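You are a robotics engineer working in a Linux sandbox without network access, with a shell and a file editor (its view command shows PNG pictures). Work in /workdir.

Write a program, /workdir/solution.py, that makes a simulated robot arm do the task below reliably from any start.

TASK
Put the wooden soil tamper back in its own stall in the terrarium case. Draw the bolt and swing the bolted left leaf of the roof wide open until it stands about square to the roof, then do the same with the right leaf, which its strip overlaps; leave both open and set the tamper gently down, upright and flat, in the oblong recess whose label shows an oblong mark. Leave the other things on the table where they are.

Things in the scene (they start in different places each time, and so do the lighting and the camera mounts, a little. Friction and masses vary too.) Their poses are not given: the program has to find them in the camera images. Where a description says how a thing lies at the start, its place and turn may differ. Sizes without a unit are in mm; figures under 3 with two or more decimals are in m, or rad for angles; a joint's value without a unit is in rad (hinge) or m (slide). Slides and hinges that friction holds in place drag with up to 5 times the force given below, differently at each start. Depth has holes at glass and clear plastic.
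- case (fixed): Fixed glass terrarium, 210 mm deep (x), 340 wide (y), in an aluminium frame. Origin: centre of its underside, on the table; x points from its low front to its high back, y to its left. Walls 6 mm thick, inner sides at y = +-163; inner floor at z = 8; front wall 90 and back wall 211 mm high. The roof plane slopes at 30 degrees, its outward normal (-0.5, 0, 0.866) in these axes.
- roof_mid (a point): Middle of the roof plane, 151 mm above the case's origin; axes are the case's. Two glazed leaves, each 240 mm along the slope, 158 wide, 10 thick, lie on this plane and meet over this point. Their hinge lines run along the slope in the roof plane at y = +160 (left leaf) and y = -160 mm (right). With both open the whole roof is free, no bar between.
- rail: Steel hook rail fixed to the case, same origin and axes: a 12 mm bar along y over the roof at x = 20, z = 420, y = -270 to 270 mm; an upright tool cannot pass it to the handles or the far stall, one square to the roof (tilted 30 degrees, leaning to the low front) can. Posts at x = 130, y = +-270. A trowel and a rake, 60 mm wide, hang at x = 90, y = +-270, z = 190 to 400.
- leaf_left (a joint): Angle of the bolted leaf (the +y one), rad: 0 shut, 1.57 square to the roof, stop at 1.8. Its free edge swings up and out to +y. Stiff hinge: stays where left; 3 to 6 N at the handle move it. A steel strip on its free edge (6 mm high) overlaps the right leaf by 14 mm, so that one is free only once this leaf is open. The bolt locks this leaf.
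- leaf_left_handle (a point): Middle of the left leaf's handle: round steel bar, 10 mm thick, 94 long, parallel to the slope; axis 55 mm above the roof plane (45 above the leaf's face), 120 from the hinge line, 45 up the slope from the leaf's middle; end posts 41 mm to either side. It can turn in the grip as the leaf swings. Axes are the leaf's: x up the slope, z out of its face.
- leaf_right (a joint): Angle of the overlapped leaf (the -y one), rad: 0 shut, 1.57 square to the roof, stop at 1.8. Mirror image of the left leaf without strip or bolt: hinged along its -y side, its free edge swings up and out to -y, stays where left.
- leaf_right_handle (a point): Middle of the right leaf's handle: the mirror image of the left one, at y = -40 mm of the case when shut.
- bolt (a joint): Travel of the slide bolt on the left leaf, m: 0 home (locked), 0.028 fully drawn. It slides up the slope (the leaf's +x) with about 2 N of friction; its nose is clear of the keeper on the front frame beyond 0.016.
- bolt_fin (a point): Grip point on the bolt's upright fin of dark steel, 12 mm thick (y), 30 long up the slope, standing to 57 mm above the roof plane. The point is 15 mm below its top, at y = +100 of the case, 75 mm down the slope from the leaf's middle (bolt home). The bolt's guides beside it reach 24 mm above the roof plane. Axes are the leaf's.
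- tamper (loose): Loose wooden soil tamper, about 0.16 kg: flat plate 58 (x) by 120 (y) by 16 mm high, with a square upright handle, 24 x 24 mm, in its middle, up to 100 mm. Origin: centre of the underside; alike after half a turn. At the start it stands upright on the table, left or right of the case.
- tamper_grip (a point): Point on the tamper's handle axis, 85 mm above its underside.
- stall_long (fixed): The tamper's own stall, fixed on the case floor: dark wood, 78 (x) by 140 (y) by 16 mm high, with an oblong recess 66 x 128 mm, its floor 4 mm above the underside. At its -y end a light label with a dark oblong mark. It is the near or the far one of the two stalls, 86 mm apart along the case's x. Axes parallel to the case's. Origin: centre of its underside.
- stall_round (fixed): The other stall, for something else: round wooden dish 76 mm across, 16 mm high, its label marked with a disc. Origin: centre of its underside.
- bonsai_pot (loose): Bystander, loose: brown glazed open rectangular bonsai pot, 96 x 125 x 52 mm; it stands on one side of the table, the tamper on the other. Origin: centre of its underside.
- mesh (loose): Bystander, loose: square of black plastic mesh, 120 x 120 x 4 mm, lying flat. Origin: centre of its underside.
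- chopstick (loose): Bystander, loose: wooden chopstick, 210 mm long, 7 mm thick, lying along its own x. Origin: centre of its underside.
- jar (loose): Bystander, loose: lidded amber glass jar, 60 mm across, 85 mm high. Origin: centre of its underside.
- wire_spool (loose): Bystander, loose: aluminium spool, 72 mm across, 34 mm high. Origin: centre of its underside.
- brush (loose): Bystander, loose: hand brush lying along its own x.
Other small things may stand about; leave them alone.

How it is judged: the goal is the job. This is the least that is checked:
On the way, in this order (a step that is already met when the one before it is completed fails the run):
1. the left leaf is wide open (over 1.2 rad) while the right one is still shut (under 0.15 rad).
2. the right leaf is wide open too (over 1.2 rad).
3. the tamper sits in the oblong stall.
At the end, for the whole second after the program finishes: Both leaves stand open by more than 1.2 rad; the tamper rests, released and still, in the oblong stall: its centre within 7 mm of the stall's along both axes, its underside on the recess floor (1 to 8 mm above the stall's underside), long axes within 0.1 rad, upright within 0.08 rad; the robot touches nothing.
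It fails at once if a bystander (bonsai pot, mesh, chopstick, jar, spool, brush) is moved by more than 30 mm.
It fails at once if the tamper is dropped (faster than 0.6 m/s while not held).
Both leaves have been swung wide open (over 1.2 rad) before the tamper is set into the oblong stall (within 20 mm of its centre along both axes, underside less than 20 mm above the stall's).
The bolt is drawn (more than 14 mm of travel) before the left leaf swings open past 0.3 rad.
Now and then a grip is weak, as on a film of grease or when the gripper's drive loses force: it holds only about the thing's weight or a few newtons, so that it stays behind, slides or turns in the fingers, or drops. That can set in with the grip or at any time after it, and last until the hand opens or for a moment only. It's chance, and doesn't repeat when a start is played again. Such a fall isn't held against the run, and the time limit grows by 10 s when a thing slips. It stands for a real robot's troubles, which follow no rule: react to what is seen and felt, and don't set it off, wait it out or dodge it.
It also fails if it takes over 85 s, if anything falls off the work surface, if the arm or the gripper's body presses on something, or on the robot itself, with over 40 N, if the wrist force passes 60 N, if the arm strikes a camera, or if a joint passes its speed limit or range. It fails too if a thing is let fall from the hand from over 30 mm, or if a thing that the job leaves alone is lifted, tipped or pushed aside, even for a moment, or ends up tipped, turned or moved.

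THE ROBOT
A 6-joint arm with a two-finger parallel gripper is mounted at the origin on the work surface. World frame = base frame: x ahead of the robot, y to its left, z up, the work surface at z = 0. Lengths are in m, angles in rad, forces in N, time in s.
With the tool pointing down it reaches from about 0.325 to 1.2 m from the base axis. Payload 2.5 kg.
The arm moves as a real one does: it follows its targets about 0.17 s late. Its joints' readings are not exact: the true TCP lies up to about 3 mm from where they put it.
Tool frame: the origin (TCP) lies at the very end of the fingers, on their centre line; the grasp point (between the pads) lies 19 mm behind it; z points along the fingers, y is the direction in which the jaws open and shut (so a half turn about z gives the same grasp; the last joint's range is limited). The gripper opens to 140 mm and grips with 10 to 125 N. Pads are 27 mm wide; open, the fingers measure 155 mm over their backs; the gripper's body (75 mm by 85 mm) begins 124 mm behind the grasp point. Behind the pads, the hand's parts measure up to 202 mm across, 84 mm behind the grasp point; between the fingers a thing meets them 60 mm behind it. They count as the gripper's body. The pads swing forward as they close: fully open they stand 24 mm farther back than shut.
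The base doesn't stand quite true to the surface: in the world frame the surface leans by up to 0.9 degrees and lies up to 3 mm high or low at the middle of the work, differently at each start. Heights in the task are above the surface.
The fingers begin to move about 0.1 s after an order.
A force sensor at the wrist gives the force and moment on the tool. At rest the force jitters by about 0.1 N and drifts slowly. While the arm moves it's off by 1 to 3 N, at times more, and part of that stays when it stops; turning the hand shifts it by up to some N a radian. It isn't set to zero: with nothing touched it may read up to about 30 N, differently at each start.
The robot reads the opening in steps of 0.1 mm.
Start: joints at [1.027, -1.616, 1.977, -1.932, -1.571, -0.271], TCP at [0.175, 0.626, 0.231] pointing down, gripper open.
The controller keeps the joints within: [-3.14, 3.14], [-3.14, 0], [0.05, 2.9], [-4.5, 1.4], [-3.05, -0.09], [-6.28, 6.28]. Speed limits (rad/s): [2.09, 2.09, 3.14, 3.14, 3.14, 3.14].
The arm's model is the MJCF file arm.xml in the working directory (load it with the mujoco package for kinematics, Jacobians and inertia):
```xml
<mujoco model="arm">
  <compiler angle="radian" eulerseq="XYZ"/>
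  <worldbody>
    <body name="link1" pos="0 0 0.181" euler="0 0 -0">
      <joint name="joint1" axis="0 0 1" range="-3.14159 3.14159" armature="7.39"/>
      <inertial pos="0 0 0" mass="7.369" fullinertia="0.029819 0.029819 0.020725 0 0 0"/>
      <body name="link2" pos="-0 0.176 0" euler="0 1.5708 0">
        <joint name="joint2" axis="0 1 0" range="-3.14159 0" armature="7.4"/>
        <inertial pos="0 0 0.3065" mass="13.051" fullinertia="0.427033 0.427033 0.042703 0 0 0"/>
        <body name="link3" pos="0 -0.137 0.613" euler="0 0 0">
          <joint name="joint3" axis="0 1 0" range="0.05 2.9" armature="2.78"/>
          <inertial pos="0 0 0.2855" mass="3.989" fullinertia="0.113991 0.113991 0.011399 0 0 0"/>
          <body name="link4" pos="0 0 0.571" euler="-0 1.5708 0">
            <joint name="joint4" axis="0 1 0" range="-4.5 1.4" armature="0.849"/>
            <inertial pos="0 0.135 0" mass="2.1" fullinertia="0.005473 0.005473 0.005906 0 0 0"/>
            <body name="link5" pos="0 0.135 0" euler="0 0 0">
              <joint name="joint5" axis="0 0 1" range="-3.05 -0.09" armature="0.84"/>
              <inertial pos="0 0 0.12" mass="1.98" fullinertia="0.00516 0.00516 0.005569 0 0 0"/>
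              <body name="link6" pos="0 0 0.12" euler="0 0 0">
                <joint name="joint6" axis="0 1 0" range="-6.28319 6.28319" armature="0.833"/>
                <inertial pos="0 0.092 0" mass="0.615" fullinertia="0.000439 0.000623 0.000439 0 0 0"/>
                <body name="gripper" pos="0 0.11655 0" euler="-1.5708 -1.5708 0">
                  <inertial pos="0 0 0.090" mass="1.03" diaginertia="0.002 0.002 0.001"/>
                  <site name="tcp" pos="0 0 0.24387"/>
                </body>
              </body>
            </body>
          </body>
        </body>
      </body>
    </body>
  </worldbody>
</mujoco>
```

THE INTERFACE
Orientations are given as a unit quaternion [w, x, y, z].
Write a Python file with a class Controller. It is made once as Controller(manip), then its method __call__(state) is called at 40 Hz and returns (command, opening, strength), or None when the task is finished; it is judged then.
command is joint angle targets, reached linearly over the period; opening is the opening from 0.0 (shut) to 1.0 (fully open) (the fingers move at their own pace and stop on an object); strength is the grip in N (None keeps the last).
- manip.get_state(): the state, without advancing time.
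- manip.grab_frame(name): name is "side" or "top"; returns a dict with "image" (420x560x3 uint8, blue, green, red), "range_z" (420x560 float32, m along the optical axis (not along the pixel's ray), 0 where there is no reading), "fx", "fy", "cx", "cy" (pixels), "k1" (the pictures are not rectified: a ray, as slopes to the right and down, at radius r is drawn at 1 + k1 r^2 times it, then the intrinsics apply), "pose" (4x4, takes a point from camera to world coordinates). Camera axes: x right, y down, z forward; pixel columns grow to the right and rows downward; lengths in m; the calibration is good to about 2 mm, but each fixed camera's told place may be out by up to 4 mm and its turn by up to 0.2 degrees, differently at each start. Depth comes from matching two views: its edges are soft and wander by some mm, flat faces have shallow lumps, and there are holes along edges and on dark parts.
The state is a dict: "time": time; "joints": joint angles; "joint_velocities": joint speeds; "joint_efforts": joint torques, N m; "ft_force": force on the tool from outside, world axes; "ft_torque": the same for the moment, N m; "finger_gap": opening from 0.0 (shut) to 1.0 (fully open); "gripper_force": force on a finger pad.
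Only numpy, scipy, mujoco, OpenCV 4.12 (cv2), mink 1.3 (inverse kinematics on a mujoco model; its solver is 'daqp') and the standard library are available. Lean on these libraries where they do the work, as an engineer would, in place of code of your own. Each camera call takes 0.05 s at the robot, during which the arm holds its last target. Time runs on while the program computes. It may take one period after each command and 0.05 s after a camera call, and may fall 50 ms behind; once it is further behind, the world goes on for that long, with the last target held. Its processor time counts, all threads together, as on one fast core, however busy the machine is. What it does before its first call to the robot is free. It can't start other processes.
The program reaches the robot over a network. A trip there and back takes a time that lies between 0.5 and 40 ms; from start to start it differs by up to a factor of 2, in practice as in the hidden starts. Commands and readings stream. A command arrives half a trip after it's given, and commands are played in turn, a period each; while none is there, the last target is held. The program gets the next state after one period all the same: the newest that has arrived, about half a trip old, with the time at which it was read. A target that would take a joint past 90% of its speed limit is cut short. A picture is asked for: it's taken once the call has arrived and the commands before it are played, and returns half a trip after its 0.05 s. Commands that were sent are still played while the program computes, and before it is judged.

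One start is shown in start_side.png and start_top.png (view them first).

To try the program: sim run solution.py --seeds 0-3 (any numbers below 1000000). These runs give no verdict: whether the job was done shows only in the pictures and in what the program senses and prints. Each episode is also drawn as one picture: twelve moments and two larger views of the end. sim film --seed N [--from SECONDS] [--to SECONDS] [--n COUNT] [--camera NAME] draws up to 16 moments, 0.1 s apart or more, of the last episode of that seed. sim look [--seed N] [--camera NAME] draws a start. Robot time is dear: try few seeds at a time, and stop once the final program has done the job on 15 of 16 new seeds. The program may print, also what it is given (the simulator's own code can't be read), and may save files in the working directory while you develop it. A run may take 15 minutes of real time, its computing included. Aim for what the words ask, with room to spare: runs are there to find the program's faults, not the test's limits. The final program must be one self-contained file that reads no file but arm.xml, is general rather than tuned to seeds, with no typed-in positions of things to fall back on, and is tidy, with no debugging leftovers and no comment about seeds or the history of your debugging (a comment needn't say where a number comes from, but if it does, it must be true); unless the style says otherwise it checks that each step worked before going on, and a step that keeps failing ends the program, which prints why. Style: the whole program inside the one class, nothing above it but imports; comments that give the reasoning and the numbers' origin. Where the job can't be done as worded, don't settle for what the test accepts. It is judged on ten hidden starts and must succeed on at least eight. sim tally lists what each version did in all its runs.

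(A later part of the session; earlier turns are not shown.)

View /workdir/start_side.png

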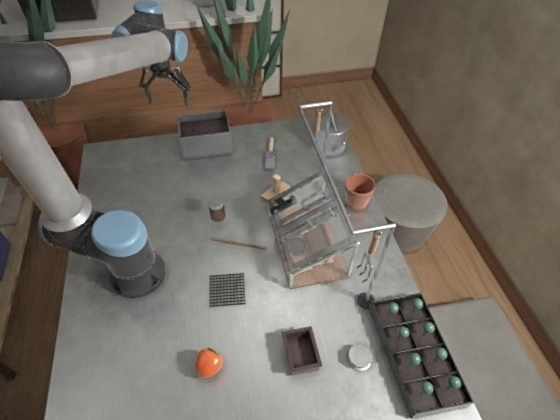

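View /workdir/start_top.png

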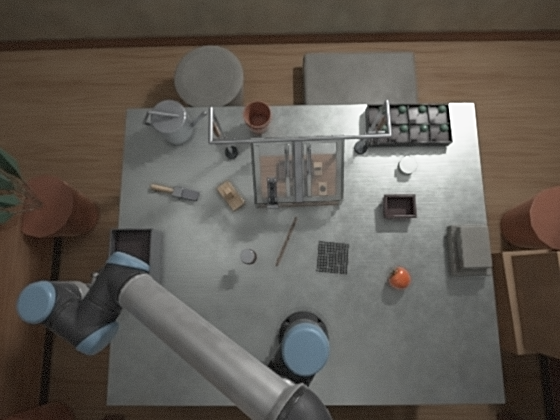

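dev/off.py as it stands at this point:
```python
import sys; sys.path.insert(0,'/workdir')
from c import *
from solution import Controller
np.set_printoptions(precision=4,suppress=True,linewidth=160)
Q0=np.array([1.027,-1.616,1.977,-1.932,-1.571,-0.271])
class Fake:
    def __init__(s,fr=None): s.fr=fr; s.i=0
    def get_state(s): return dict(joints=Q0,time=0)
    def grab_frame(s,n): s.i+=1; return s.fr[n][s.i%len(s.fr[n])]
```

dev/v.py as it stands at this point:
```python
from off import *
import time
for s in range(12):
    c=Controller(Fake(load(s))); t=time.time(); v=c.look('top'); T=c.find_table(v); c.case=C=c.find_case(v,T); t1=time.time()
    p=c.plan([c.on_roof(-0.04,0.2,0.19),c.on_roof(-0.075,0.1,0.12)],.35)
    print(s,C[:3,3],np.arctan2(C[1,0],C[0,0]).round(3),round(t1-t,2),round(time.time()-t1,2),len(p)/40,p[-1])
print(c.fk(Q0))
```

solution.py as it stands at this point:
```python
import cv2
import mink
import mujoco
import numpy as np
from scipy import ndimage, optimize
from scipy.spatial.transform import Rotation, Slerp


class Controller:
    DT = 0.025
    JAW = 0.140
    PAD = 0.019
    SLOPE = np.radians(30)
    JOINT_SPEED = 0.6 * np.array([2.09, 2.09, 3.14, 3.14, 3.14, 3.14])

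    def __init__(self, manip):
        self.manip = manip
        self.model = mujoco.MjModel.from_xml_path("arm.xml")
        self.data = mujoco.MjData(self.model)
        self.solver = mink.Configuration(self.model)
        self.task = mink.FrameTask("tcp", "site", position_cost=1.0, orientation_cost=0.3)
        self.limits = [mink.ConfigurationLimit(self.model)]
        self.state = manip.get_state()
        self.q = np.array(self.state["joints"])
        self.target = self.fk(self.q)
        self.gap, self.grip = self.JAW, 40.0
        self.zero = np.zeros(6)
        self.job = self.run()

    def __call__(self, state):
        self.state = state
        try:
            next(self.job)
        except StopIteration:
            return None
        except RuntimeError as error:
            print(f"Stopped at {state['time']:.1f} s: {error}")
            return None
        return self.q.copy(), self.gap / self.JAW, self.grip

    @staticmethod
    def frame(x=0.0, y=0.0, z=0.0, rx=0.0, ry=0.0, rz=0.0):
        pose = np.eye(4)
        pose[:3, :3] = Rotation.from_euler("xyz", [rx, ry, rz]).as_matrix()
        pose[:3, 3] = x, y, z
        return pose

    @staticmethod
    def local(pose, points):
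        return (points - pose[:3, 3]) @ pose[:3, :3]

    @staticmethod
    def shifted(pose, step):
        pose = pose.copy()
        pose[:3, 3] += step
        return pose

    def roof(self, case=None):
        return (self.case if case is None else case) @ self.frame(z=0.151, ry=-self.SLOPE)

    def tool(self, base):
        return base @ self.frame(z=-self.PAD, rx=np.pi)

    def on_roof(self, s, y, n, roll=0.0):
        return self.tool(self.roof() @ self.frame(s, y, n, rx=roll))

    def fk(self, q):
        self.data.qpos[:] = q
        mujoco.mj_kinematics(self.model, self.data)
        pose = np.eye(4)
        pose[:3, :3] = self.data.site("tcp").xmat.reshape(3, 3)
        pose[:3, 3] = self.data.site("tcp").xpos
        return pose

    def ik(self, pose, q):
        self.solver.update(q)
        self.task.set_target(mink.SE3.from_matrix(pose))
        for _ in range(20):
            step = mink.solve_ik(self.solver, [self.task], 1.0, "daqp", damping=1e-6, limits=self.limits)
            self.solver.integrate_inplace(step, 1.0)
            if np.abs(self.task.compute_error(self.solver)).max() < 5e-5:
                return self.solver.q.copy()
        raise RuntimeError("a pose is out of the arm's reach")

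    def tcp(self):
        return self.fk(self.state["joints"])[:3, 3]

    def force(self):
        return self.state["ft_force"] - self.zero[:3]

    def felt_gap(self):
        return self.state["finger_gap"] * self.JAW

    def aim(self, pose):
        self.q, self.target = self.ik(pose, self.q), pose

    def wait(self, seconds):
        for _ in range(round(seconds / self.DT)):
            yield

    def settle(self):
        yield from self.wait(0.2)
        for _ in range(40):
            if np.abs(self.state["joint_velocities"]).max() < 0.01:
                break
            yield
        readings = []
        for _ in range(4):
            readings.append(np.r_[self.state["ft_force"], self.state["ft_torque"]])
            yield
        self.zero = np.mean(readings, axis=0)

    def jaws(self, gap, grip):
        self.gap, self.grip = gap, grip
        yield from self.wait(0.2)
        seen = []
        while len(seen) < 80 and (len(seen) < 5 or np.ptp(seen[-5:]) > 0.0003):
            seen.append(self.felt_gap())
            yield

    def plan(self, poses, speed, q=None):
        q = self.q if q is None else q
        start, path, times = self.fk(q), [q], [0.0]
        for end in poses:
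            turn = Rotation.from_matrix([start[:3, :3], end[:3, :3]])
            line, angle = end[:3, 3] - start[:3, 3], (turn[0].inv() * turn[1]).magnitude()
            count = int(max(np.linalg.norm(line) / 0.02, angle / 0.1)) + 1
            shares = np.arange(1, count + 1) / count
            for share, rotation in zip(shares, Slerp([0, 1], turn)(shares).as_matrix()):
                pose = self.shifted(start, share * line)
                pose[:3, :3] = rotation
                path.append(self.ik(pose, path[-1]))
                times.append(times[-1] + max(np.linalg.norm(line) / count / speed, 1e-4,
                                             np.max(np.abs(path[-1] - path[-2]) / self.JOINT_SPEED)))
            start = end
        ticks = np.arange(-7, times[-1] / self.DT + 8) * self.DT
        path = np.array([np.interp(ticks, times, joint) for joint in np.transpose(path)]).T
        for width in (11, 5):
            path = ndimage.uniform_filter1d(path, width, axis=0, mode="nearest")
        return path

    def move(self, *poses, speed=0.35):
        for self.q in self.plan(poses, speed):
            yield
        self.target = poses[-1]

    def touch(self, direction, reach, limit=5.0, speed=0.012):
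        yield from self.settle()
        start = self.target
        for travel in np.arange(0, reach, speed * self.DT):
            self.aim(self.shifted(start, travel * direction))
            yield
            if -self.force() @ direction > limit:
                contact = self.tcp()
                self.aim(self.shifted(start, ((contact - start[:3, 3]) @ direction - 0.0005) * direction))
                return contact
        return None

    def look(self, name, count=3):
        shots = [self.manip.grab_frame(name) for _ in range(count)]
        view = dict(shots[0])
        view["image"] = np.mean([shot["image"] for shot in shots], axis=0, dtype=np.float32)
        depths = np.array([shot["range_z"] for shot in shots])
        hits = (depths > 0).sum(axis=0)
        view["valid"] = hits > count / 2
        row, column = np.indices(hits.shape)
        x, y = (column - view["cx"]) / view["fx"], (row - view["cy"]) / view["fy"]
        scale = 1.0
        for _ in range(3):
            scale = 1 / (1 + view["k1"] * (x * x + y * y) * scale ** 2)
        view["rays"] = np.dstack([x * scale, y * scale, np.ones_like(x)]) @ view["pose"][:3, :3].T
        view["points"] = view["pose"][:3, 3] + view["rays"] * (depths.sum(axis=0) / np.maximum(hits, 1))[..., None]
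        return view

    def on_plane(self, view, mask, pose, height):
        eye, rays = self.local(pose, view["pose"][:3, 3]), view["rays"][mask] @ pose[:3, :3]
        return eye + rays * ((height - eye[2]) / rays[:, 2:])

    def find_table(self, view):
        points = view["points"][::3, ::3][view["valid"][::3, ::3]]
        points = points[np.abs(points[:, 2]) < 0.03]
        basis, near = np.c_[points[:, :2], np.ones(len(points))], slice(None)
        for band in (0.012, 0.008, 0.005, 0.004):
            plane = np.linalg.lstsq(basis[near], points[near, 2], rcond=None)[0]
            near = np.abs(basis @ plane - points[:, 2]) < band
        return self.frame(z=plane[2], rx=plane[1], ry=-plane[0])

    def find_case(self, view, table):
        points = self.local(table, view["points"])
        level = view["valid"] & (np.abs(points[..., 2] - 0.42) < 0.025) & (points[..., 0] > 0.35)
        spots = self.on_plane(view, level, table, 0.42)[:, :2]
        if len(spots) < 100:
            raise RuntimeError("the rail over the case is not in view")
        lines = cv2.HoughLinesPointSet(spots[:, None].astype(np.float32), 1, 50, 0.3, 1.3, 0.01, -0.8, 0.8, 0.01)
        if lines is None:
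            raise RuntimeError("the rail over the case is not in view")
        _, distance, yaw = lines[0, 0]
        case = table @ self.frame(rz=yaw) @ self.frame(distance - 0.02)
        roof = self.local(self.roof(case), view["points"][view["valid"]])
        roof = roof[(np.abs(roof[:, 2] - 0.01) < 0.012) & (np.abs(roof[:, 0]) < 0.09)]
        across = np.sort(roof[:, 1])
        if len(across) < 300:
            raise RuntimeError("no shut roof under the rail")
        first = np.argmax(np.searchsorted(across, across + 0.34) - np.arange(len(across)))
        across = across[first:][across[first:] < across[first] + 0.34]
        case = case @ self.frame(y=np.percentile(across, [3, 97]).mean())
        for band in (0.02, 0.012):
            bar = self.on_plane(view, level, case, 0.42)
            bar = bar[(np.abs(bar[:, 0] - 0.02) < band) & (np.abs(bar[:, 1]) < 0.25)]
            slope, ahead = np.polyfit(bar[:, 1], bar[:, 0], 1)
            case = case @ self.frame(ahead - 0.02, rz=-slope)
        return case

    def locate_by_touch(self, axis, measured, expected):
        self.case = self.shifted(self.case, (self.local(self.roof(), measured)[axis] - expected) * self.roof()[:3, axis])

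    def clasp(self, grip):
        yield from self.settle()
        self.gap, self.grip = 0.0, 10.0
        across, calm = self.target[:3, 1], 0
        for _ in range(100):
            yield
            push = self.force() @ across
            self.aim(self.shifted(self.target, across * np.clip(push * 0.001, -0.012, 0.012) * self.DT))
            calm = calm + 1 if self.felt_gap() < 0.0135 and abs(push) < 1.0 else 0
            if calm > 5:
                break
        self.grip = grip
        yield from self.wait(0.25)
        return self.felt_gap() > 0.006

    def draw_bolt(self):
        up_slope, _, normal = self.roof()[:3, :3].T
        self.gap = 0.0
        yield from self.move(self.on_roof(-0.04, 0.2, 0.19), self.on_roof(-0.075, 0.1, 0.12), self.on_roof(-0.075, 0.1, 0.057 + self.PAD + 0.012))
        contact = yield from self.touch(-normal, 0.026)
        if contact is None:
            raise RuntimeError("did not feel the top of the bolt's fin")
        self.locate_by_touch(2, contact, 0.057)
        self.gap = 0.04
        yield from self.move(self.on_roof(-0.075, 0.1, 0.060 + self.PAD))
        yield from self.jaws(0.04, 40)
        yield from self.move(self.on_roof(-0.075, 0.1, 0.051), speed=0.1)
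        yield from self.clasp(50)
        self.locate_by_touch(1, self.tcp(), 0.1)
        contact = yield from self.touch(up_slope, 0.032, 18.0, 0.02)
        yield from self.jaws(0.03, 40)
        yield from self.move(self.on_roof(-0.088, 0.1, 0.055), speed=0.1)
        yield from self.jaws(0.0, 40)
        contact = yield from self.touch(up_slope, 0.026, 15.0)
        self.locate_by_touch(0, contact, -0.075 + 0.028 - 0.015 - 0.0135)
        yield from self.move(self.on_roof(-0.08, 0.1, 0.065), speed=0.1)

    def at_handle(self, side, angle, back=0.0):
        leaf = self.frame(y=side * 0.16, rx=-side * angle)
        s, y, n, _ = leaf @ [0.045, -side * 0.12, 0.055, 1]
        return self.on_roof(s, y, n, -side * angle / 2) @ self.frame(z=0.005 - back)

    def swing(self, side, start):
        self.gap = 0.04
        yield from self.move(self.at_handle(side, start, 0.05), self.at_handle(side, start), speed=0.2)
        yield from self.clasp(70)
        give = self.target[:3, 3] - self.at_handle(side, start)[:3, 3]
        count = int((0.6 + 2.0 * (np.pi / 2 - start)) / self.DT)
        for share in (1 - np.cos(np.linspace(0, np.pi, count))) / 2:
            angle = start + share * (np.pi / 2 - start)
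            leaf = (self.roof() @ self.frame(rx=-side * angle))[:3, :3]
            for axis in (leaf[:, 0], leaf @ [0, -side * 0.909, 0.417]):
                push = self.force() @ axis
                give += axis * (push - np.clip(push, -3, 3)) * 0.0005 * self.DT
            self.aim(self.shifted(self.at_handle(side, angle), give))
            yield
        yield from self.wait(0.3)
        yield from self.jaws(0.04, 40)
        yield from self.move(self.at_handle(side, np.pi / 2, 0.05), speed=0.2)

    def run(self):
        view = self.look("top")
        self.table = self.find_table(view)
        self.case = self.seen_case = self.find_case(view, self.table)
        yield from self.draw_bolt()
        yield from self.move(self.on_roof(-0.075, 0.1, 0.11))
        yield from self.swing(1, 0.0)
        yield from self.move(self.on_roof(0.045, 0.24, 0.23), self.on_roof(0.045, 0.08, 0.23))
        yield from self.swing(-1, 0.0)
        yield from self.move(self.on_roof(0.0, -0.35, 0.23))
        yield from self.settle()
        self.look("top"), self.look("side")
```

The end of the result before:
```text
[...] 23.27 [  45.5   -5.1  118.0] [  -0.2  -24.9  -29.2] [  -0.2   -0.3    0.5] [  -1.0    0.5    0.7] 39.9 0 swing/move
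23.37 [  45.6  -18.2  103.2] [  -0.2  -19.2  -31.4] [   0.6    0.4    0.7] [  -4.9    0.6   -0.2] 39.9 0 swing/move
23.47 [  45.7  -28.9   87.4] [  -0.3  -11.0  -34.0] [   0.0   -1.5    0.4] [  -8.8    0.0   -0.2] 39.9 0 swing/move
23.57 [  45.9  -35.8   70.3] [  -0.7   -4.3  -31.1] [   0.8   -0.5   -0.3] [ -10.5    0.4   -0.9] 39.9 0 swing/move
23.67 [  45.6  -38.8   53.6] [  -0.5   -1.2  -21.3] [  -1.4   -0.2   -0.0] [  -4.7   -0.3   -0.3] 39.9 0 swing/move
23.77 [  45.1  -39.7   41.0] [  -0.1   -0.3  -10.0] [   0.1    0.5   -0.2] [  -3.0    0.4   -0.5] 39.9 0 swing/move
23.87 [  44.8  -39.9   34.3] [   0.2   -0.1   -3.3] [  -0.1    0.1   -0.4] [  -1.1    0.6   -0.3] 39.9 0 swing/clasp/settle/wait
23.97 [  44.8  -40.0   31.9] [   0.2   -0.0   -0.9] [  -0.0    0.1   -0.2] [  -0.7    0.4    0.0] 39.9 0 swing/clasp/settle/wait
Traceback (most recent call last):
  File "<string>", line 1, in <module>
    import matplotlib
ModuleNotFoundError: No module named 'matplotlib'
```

```bash
cd /workdir; cat > dev/v.py <<'E'
from off import *
R=pickle.load(open(glob.glob(f'data/r_0.2534*.pkl')[0],'rb'))
fr={n:[f for t,m,f in R['fr'] if m==n and t>20] for n in('top','side')}
c=Controller(Fake(fr)); C=R['seen_case']; out=[]
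def proj(v,P):
    L=c.local(v['pose'],P); r=L[...,:2]/L[...,2:]; r=r*(1+v['k1']*(r*r).sum(-1,keepdims=True)); return (r*[v['fx'],v['fy']]+[v['cx'],v['cy']]).astype('f4')
for n in fr:
    v=c.look(n); x,y=np.mgrid[.12:-.12:-.0005,.2:-.2:-.0005]; P=np.dstack([x,y,x*0+.024])@C[:3,:3].T+C[:3,3]; uv=proj(v,P)
    im=cv2.remap(v['image'],uv,None,cv2.INTER_CUBIC)*1.5; h=c.local(C,v['points'])[...,2].astype('f4'); h[~v['valid']]=-1
    h=cv2.applyColorMap(np.clip(cv2.remap(h,uv,None,cv2.INTER_NEAREST)/.04*255,0,255).astype('u1'),cv2.COLORMAP_TURBO)
    im=np.clip(im,0,255).astype('u1'); im[::40,::4]=255; im[::4,::40]=255
    out.append(np.hstack([im,h]))
cv2.imwrite('pics/a.png',np.vstack(out))
E
python dev/v.py
```

View /workdir/pics/a.png

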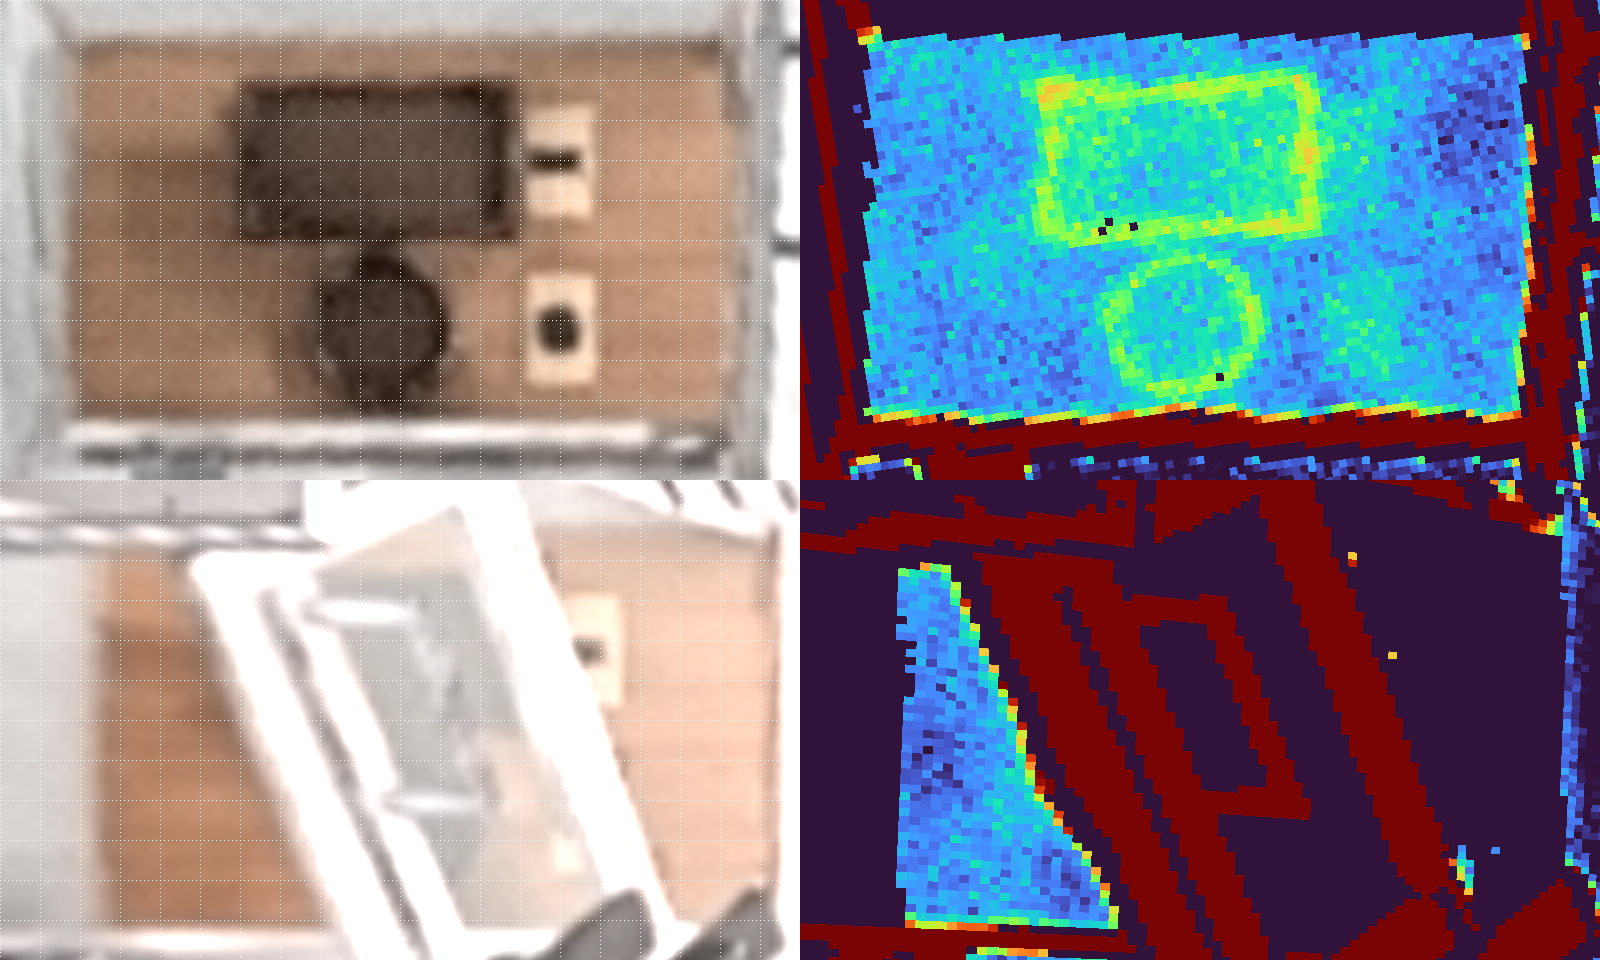

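```bash
cd /workdir; cat > dev/v.py <<'E'
from off import *
def proj(v,P):
    L=c.local(v['pose'],P); r=L[...,:2]/L[...,2:]; r=r*(1+v['k1']*(r*r).sum(-1,keepdims=True)); return (r*[v['fx'],v['fy']]+[v['cx'],v['cy']]).astype('f4')
O=[];O2=[]
for s in range(12):
    c=Controller(Fake(load(s))); v=c.look('top'); T=c.find_table(v); c.case=C=c.find_case(v,T)
    x,y=np.mgrid[.1:-.1:-.001,.14:-.16:-.001]; P=np.dstack([x,y,x*0+.009])@C[:3,:3].T+C[:3,3]; uv=proj(v,P)
    im=np.clip(cv2.remap(v['image'],uv,None,cv2.INTER_CUBIC)*1.3,0,255).astype('u1'); im[::20,::4]=255; im[::4,::20]=255; O.append(cv2.resize(im,None,fx=1.5,fy=1.5))
    b,g,r=v['image'].transpose(2,0,1); w=(np.minimum(g-b,2*(r-b)/3))/(r+g+b+20)*3
    h=c.local(T,v['points'])[...,2]
    w[(h<-.03)&v['valid']]=0
    O2.append(np.clip(w[90:300,130:450]*700,0,255).astype('u1'))
g=lambda L:np.vstack([np.hstack(L[i:i+4]) for i in range(0,12,4)])
cv2.imwrite('pics/a.png',g(O));cv2.imwrite('pics/b.png',cv2.resize(g(O2),None,fx=1.5,fy=1.5))
E
python dev/v.py
```

View /workdir/pics/a.png

View /workdir/pics/b.png

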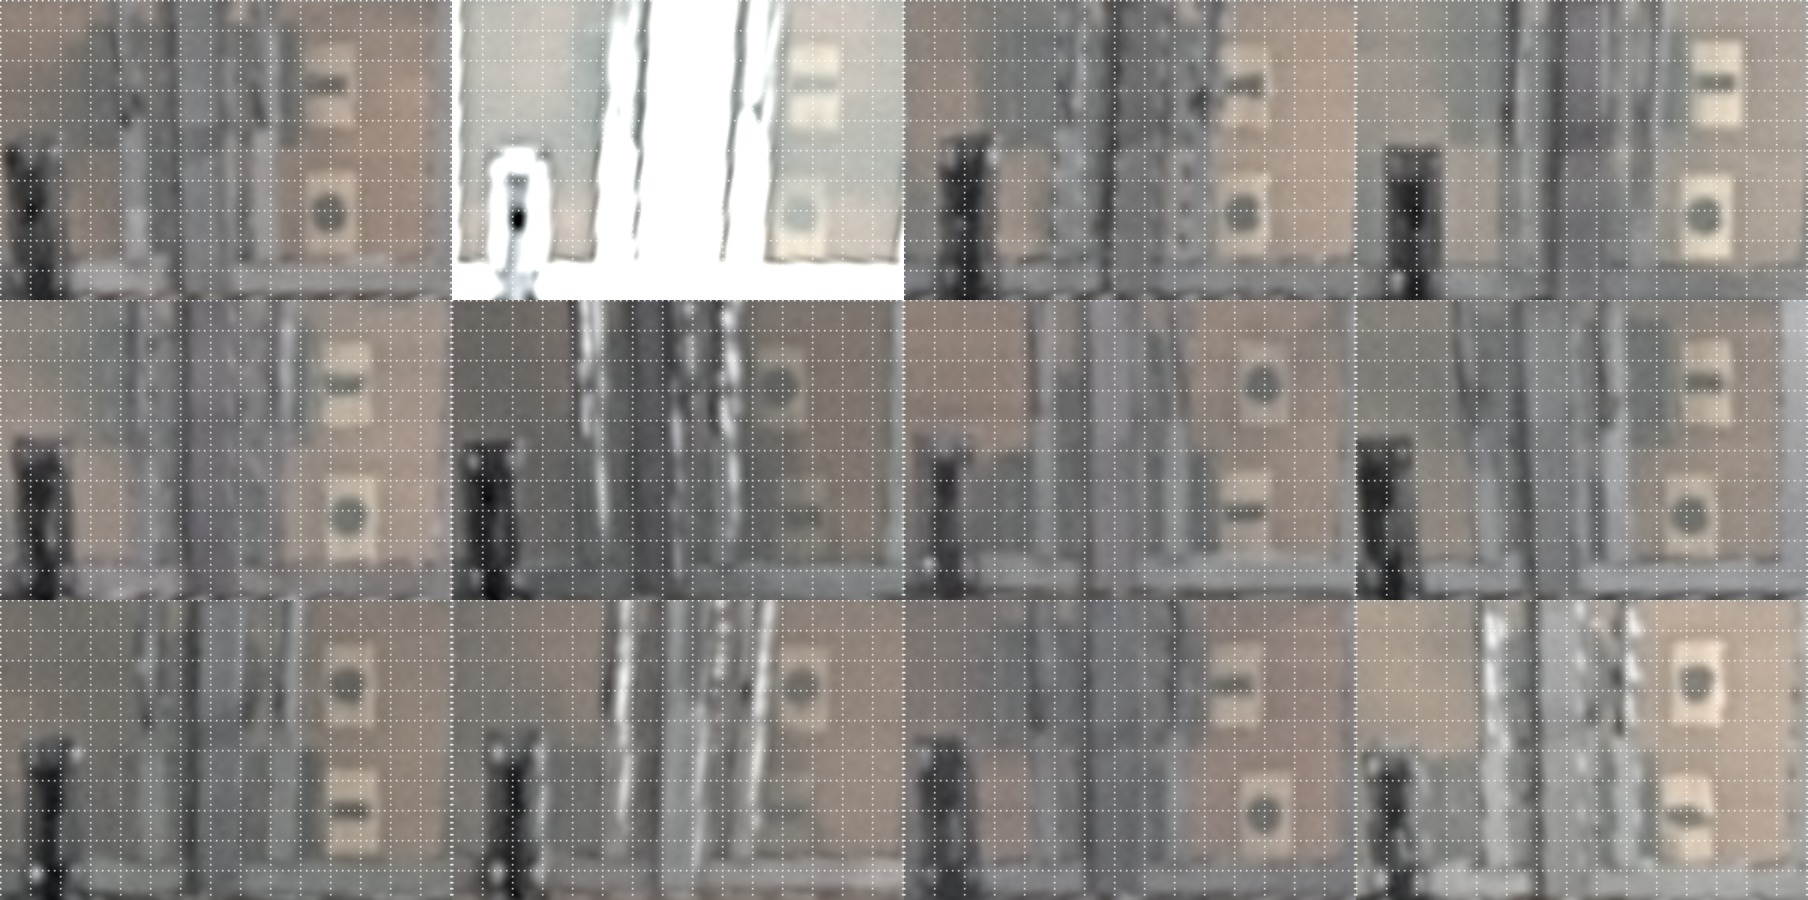

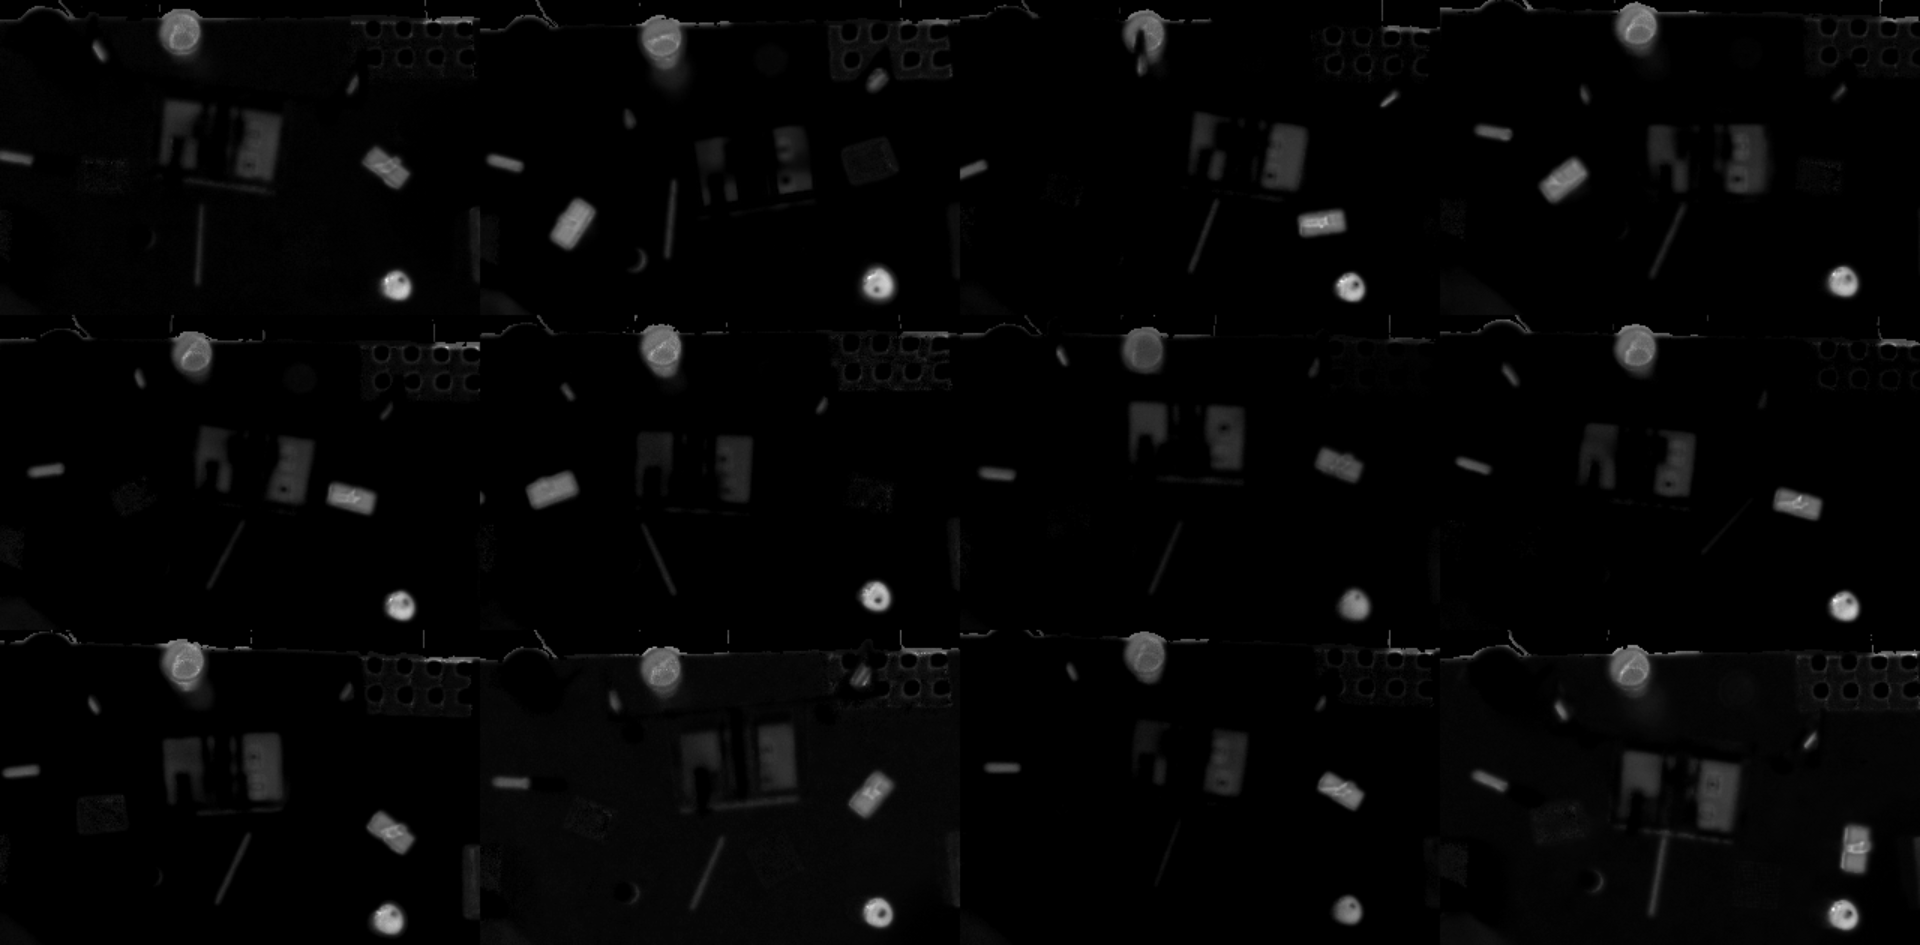

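```bash
cd /workdir; cat > dev/ed.py <<'E'
s=open('solution.py').read()
s=s.replace('''mujoco.MjModel.from_xml_path("arm.xml")
        self.data = mujoco.MjData(self.model)
''','''mujoco.MjModel.from_xml_path("arm.xml")
        self.data = mujoco.MjData(self.model)
        self.scene = self.build_scene()
''')
s=s.replace('''    def __init__(''','''    HOLD = 0.065

    def __init__(''',1)
i=s.index('    def locate_by_touch')
s=s[:i]+'''    def project(self, view, points):
        seen = self.local(view["pose"], points)
        slopes = seen[..., :2] / seen[..., 2:]
        slopes *= 1 + view["k1"] * (slopes ** 2).sum(axis=-1, keepdims=True)
        return (slopes * [view["fx"], view["fy"]] + [view["cx"], view["cy"]]).astype(np.float32)

    def find_leaves(self, *views):
        s, y, n = self.local(self.roof(self.seen_case), np.vstack([v["points"][v["valid"]] for v in views])).T
        angles = {}
        for side in (1, -1):
            inward = 0.16 - side * y
            radius, angle = np.hypot(inward, n), np.arctan2(n, inward) - 0.05
            votes = angle[(np.abs(s) < 0.095) & (np.abs(radius - 0.15) < 0.01) & (np.abs(angle - 0.9) < 1.05)]
            if len(votes) < 30:
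                raise RuntimeError("a leaf is not in view")
            peak = votes[np.argmax((np.abs(votes - votes[:, None]) < 0.06).sum(axis=0))]
            angles[side] = max(np.median(votes[np.abs(votes - peak) < 0.1]), 0.0)
        return angles

    def find_stall(self, view):
        x, y = np.mgrid[-0.09:0.09:0.001, -0.15:0.13:0.001]
        floor = np.dstack([x, y, np.full_like(x, 0.009)]) @ self.seen_case[:3, :3].T + self.seen_case[:3, 3]
        plan = np.log(cv2.remap(view["image"].mean(axis=2), self.project(view, floor), None, cv2.INTER_CUBIC) + 10)
        u, v = np.mgrid[-32:33, -22:23]
        label = (np.abs(u) <= 27) & (np.abs(v) <= 17)
        scores = []
        for mark in ((np.abs(u) <= 4) & (np.abs(v) <= 12), np.hypot(u, v) <= 11):
            pattern = cv2.GaussianBlur((0.5 * label - 1.7 * mark).astype(np.float32), (0, 0), 2.0)
            scores.append(cv2.matchTemplate(plan, pattern, cv2.TM_CCOEFF_NORMED))
        oblong, disc = scores
        row, column = np.unravel_index(np.argmax(oblong * (oblong > disc)), oblong.shape)
        if oblong[row, column] < 0.6:
            raise RuntimeError("no label with an oblong mark in view")
        print("label", oblong[row, column], disc[row, column], disc.max(), x[row + 32, 0], y[0, column + 22])
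        return np.array([x[row + 32, 0], y[0, column + 22] + 0.09])

    @staticmethod
    def off_tamper(points):
        plate = np.abs(points - [0, 0, 0.008]) - [0.029, 0.06, 0.008]
        handle = np.abs(points - [0, 0, 0.05]) - [0.012, 0.012, 0.05]
        return np.minimum(plate.max(axis=-1), handle.max(axis=-1))

    def find_tamper(self, view):
        blue, green, red = view["image"].transpose(2, 0, 1)
        wood = 3 * (green - blue) / (red + green + blue + 20)
        points = self.local(self.seen_case, view["points"])
        height = np.where(view["valid"], points[..., 2], 0)
        tops = (height > 0.065) & (height < 0.13) & (wood > 0.08) & (red - green < 1.6 * (green - blue))
        blobs, count = ndimage.label(tops)
        best, best_fit = None, 0.6
        for blob in range(1, count + 1):
            if not 8 <= (blobs == blob).sum() <= 150:
                continue
            x, y, _ = self.on_plane(view, blobs == blob, self.seen_case, 0.09).mean(axis=0)
            if x > 0.2:
                continue
            floor = self.on_plane(view, np.ones_like(tops), self.seen_case, 0.02)
            near = (np.hypot(floor[:, 0] - x, floor[:, 1] - y) < 0.09).reshape(tops.shape)
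            cuts = np.array([self.on_plane(view, near, self.seen_case, z) for z in (0, 0.016, 0.044, 0.072, 0.1)])

            def misfit(place):
                flat = np.abs(self.local(self.frame(*place[:2], rz=place[2]), cuts)[..., :2])
                outside = np.minimum((flat[:2] - [0.029, 0.06]).max(axis=2).min(axis=0), flat[2:].max(axis=2).min(axis=0) - 0.012)
                basis = np.c_[np.tanh(outside / 0.005), np.ones(len(outside))]
                return basis @ np.linalg.lstsq(basis, wood[near], rcond=None)[0] - wood[near]

            start = min(([x, y, yaw] for yaw in np.arange(0, np.pi, 0.3)), key=lambda p: np.sum(misfit(p) ** 2))
            fit = optimize.least_squares(misfit, start, x_scale=[0.01, 0.01, 0.2], max_nfev=15)
            explained = 1 - fit.fun.var() / wood[near].var()
            print("tamper", np.round(fit.x, 4), round(x, 4), round(y, 4), explained)
            if explained > best_fit:
                best, best_fit = self.frame(*fit.x[:2], rz=fit.x[2]), explained
        return best

    def build_scene(self):
        spec = mujoco.MjSpec.from_file("arm.xml")

        def rod(body, start, end, radius, kind):
            body.add_geom(type=mujoco.mjtGeom.mjGEOM_CAPSULE, fromto=[*start, *end], size=[radius, 0, 0],
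                          contype=kind, conaffinity=3 - kind, margin=0.03)

        def box(body, low, high, kind):
            body.add_geom(type=mujoco.mjtGeom.mjGEOM_BOX, pos=np.add(low, high) / 2, size=np.abs(np.subtract(high, low)) / 2,
                          contype=kind, conaffinity=3 - kind, margin=0.03)

        rod(spec.body("link3"), (0, 0, 0), (0, 0, 0.571), 0.05, 1)
        rod(spec.body("link4"), (0, -0.02, 0), (0, 0.135, 0), 0.055, 1)
        rod(spec.body("link5"), (0, 0, -0.03), (0, 0, 0.12), 0.05, 1)
        rod(spec.body("link6"), (0, -0.02, 0), (0, 0.2, 0), 0.05, 1)
        hand = spec.body("gripper")
        box(hand, (-0.02, -0.08, 0.09), (0.02, 0.08, 0.175), 1)
        box(hand, (-0.014, -0.035, 0.175), (0.014, 0.035, 0.244), 1)
        held = np.linalg.inv(self.holding(np.eye(4)))
        load = hand.add_body(pos=held[:3, 3] + [0, 0, 0.24387], quat=Rotation.from_matrix(held[:3, :3]).as_quat(scalar_first=True))
        box(load, (-0.029, -0.06, 0), (0.029, 0.06, 0.016), 1)
        case = spec.worldbody.add_body(name="case", mocap=True)
        roof = case.add_body(pos=[0, 0, 0.151], euler=[0, -self.SLOPE, 0])
        rod(case, (0.02, -0.27, 0.42), (0.02, 0.27, 0.42), 0.006, 2)
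        box(case, (-0.105, -0.17, 0), (-0.099, 0.17, 0.09), 2)
        box(case, (0.099, -0.17, 0), (0.105, 0.17, 0.211), 2)
        for side in (1, -1):
            box(roof, (-0.12, side * 0.16, -0.2), (0.12, side * 0.175, 0.175), 2)
            box(roof, (-0.002, side * 0.175, 0.115), (0.092, side * 0.22, 0.125), 2)
            box(case, (0.08, side * 0.24, 0.19), (0.14, side * 0.3, 0.42), 2)
            rod(case, (0.02, side * 0.27, 0.42), (0.13, side * 0.27, 0.42), 0.006, 2)
            rod(case, (0.13, side * 0.27, 0), (0.13, side * 0.27, 0.42), 0.008, 2)
        box(roof, (-0.12, 0.175, 0.04), (-0.02, 0.217, 0.08), 2)
        model = spec.compile()
        return model, mujoco.MjData(model)

    def clearance(self, path):
        model, data = self.scene
        data.mocap_pos[0] = self.case[:3, 3]
        data.mocap_quat[0] = Rotation.from_matrix(self.case[:3, :3]).as_quat(scalar_first=True)
        least = 0.03
        for data.qpos[:] in path:
            mujoco.mj_kinematics(model, data)
            mujoco.mj_collision(model, data)
            least = data.contact.dist.min(initial=least)
        return least

    def holding(self, tamper):
        return self.tool(tamper @ self.frame(z=self.HOLD, ry=-self.SLOPE))

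    def choose_way(self, tamper):
        x, y, z = tamper[:3, 3]
        side, ways = np.sign(y), []
        for turn in (0, np.pi):
            stand = tamper @ self.frame(rz=turn)
            for away in (0.0, 0.04, 0.08):
                way = [self.frame(-0.09, side * (0.3 + away), 0.33), self.shifted(stand, [-away / 2, side * away, 0.12]),
                       self.shifted(stand, [0, 0, 0.06]), stand]
                way = [self.holding(self.case @ pose) for pose in way]
                try:
                    room = self.clearance(self.plan(way, 1.0))
                except RuntimeError:
                    continue
                ways.append((room + 0.005 * stand[0, 0] - 0.02 * away, room, way))
        return max(ways, key=lambda way: way[0])[1:]

'''+s[i:]
open('solution.py','w').write(s)
E
python dev/ed.py
cat > dev/v.py <<'E'
from off import *
import time
for s in range(12):
    c=Controller(Fake(load(s))); v=c.look('top'); T=c.find_table(v); c.case=c.seen_case=C=c.find_case(v,T); print('--',s)
    t=time.time(); tp=c.find_tamper(v); t1=time.time()
    c.q=c.plan([c.on_roof(0,.3,.23),c.on_roof(0.03,np.sign(tp[1,3])*.3,.23)],1)[-1]
    room,way=c.choose_way(tp); print((C@tp)[:2,3],round(room,3),t1-t,time.time()-t1, c.find_leaves(v,c.look('side')))
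    try: c.find_stall(v)
    except RuntimeError as e: print(e)
R=pickle.load(open(glob.glob(f'data/r_0.2534*.pkl')[0],'rb'))
c=Controller(Fake({n:[f for t,m,f in R['fr'] if m==n and t>20] for n in('top','side')})); c.seen_case=R['seen_case']
v=c.look('top'); w=c.look('side'); print(c.find_stall(v),c.find_leaves(v,w),c.find_leaves(v),c.find_leaves(w))
E
python dev/v.py
```

```text
-- 0
tamper [ 0.0023 -0.4403  2.5862] -0.0011 -0.4388 0.9563912675779132
[ 0.5252 -0.3678] 0.03 0.1447594165802002 0.12106895446777344 {1: np.float64(0.04474938905066158), -1: np.float64(0.052395079684047066)}
label 0.77605706 0.6078527 0.8899508 0.04300000000000001 -0.07999999999999999
-- 1
tamper [-0.0691  0.4863  0.8548] -0.0704 0.4855 0.951087821596112
[0.3842 0.424 ] 0.03 0.13673138618469238 0.12022042274475098 {1: np.float64(0.027092962303792864), -1: np.float64(0.0395594653221729)}
no label with an oblong mark in view
-- 2
tamper [-0.1504 -0.2362  0.2736] -0.1497 -0.2354 0.9393867158703655
[ 0.3883 -0.3079] -0.131 0.10288071632385254 0.09560561180114746 {1: np.float64(0.015550041760702606), -1: np.float64(0.034315042749000976)}
label 0.8210761 0.717139 0.88381505 0.04300000000000001 -0.088
-- 3
tamper [0.1159 1.1903 1.6666] 0.1128 1.1867 0.062434497249051146
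tamper [-0.0447  0.3717  0.683 ] -0.0442 0.3703 0.9527670206062344
[0.4656 0.3569] -0.036 0.2115018367767334 0.10084843635559082 {1: np.float64(0.006815392322249446), -1: np.float64(0.019950075636029907)}
label 0.8454204 0.6333541 0.8503369 0.04500000000000001 -0.10099999999999999
-- 4
tamper [-0.1093  1.198   1.9275] -0.1111 1.1796 0.09870532783354846
tamper [-0.0441 -0.275   3.0137] -0.0478 -0.2748 0.9569135632817992
[ 0.4946 -0.2615] -0.013 0.2174062728881836 0.10998296737670898 {1: np.float64(0.05676577215645885), -1: np.float64(0.05244825313536615)}
label 0.8596448 0.6890918 0.87542653 0.04400000000000001 -0.091
-- 5
tamper [-0.0668  0.3755  0.4093] -0.0695 0.3737 0.9504503529397298
[0.5051 0.4677] 0.022 0.1192634105682373 0.08001899719238281 {1: np.float64(0.042139535833525824), -1: np.float64(0.04575148242392893)}
label 0.71654826 0.6292214 0.71842974 -0.044 -0.094
-- 6
tamper [-0.0466 -0.4105  2.7875] -0.048 -0.4075 0.9663143179577365
[ 0.5834 -0.3546] 0.03 0.09676527976989746 0.0777885913848877 {1: np.float64(0.027724422379493435), -1: np.float64(0.028088668688716935)}
label 0.79052407 0.6476275 0.9249637 -0.040999999999999995 -0.089
-- 7
tamper [-0.0482  1.0103  3.0452] -0.053 1.0218 0.06295372664883736
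tamper [-0.0599 -0.427   2.983 ] -0.0614 -0.4263 0.9536615093603245
[ 0.4777 -0.2661] 0.03 0.20893049240112305 0.10300803184509277 {1: np.float64(0.03872789101883076), -1: np.float64(0.04045590689942879)}
label 0.83697045 0.6888863 0.8861571 0.04500000000000001 -0.093
-- 8
tamper [ 0.2119 -0.4095  2.9805] 0.1791 -0.4076 0.1842267699842256
tamper [ 0.2008 -0.4849  3.1133] 0.1696 -0.488 0.4155049428509726
tamper [ 0.1941 -0.5682  3.1138] 0.1642 -0.5671 0.4007965437979507
tamper [ 0.1869 -0.6548  3.112 ] 0.1588 -0.648 0.32424994841840094
tamper [-0.1835 -0.4415  2.4066] -0.1833 -0.4382 0.9465803485287273
[ 0.4425 -0.3917] 0.03 0.3962693214416504 0.07585716247558594 {1: np.float64(0.033079074849665185), -1: np.float64(0.04754337381355994)}
label 0.8744115 0.69852316 0.87780756 -0.039999999999999994 -0.095
-- 9
tamper [ 0.1779 -0.4869  3.0612] 0.1466 -0.4796 0.48338395686109037
tamper [ 0.1725 -0.5637  3.1113] 0.1403 -0.5574 0.4313185857898266
tamper [-0.1132 -0.3577  0.7388] -0.1165 -0.3543 0.9423505918033654
[ 0.5348 -0.3848] -0.106 0.32961368560791016 0.10523462295532227 {1: np.float64(0.05500442492732721), -1: np.float64(0.048462927388875934)}
no label with an oblong mark in view
-- 10
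tamper [-0.0213 -0.421   2.7365] -0.0241 -0.4171 0.9442722254694095
[ 0.5326 -0.3661] 0.03 0.11771225929260254 0.10854101181030273 {1: np.float64(0.04594650260302645), -1: np.float64(0.050404539572411367)}
label 0.8258333 0.66415304 0.9094092 0.04300000000000001 -0.08099999999999999
-- 11
tamper [-0.0577  1.1341  1.2622] -0.0871 1.1374 0.2132346055281722
tamper [-0.0811 -0.4824  1.5316] -0.0851 -0.4821 0.944258626511177
[ 0.3831 -0.4217] 0.01 0.2006852626800537 0.08511900901794434 {1: np.float64(0.048766631231020416), -1: np.float64(0.04827416066547345)}
label 0.7811175 0.63609916 0.89944243 -0.044 -0.08199999999999999
label 0.85724336 0.6579712 0.9636968 0.04300000000000001 -0.07999999999999999
[0.043 0.01 ] {1: np.float64(1.487639142608624), -1: np.float64(1.557901107374054)} {1: np.float64(1.5183003991895092), -1: np.float64(1.5134488471416851)} {1: np.float64(1.4718170791372298), -1: np.float64(1.5661038344840679)}
/workdir/solution.py:239: RuntimeWarning: invalid value encountered in log
  plan = np.log(cv2.remap(view["image"].mean(axis=2), self.project(view, floor), None, cv2.INTER_CUBIC) + 10)
```

```bash
cd /workdir; cat > dev/v.py <<'E'
from off import *
import mujoco
def clr(self,path):
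    model,data=self.scene; data.mocap_pos[0]=self.case[:3,3]
    from scipy.spatial.transform import Rotation
    data.mocap_quat[0]=Rotation.from_matrix(self.case[:3,:3]).as_quat(scalar_first=True)
    best=(.03,)
    for i,q in enumerate(path):
        data.qpos[:]=q; mujoco.mj_kinematics(model,data); mujoco.mj_collision(model,data)
        for k in data.contact:
            if k.dist<best[0]: best=(round(k.dist,3),i,len(path),k.geom1,k.geom2,round(mujoco.mj_geomDistance(model,data,k.geom1,k.geom2,.05,None),3))
    print('   ',best); return best[0]
Controller.clearance=clr
print(mujoco.__version__)
for s in (2,3,4,9):
    c=Controller(Fake(load(s))); v=c.look('top'); T=c.find_table(v); c.case=c.seen_case=C=c.find_case(v,T); print('--',s)
    tp=c.find_tamper(v)
    c.q=c.plan([c.on_roof(0,.3,.23),c.on_roof(0.03,np.sign(tp[1,3])*.3,.23)],1)[-1]
    room,way=c.choose_way(tp)
E
python dev/v.py
```

```text
3.10.0
-- 2
tamper [-0.1504 -0.2362  0.2736] -0.1497 -0.2354 0.9393867158703655
    (-0.131, 22, 34, 5, 8, 0.049)
    (-0.14, 23, 36, 6, 18, 0.039)
    (-0.163, 27, 39, 6, 18, 0.05)
    (-0.185, 48, 95, 5, 19, 0.04)
    (-0.208, 39, 96, 6, 19, 0.039)
    (-0.156, 87, 98, 6, 18, 0.05)
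-- 3
tamper [0.1159 1.1903 1.6666] 0.1128 1.1867 0.062434497249051146
tamper [-0.0447  0.3717  0.683 ] -0.0442 0.3703 0.9527670206062344
    (-0.149, 21, 42, 4, 20, 0.05)
    (-0.126, 30, 43, 4, 20, 0.05)
    (-0.12, 36, 50, 4, 20, 0.05)
    (-0.215, 22, 77, 6, 17, 0.048)
    (-0.036, 75, 79, 1, 11, -0.036)
    (-0.036, 79, 83, 1, 11, -0.036)
-- 4
tamper [-0.1093  1.198   1.9275] -0.1111 1.1796 0.09870532783354846
tamper [-0.0441 -0.275   3.0137] -0.0478 -0.2748 0.9569135632817992
    (-0.431, 15, 74, 6, 18, 0.05)
    (-0.307, 74, 76, 4, 13, 0.038)
    (-0.307, 77, 79, 4, 13, 0.038)
    (-0.013, 21, 40, 4, 19, -0.013)
    (-0.104, 2, 41, 6, 19, 0.041)
    (-0.105, 3, 43, 6, 19, 0.043)
-- 9
tamper [ 0.1779 -0.4869  3.0612] 0.1466 -0.4796 0.48338395686109037
tamper [ 0.1725 -0.5637  3.1113] 0.1403 -0.5574 0.4313185857898266
tamper [-0.1132 -0.3577  0.7388] -0.1165 -0.3543 0.9423505918033654
    (-0.116, 10, 42, 6, 19, 0.043)
    (-0.106, 4, 43, 6, 19, 0.046)
    (-0.11, 5, 46, 6, 19, 0.05)
    (-0.201, 31, 81, 6, 19, 0.038)
    (-0.103, 1, 82, 6, 19, 0.04)
    (-0.105, 3, 84, 6, 19, 0.043)
```

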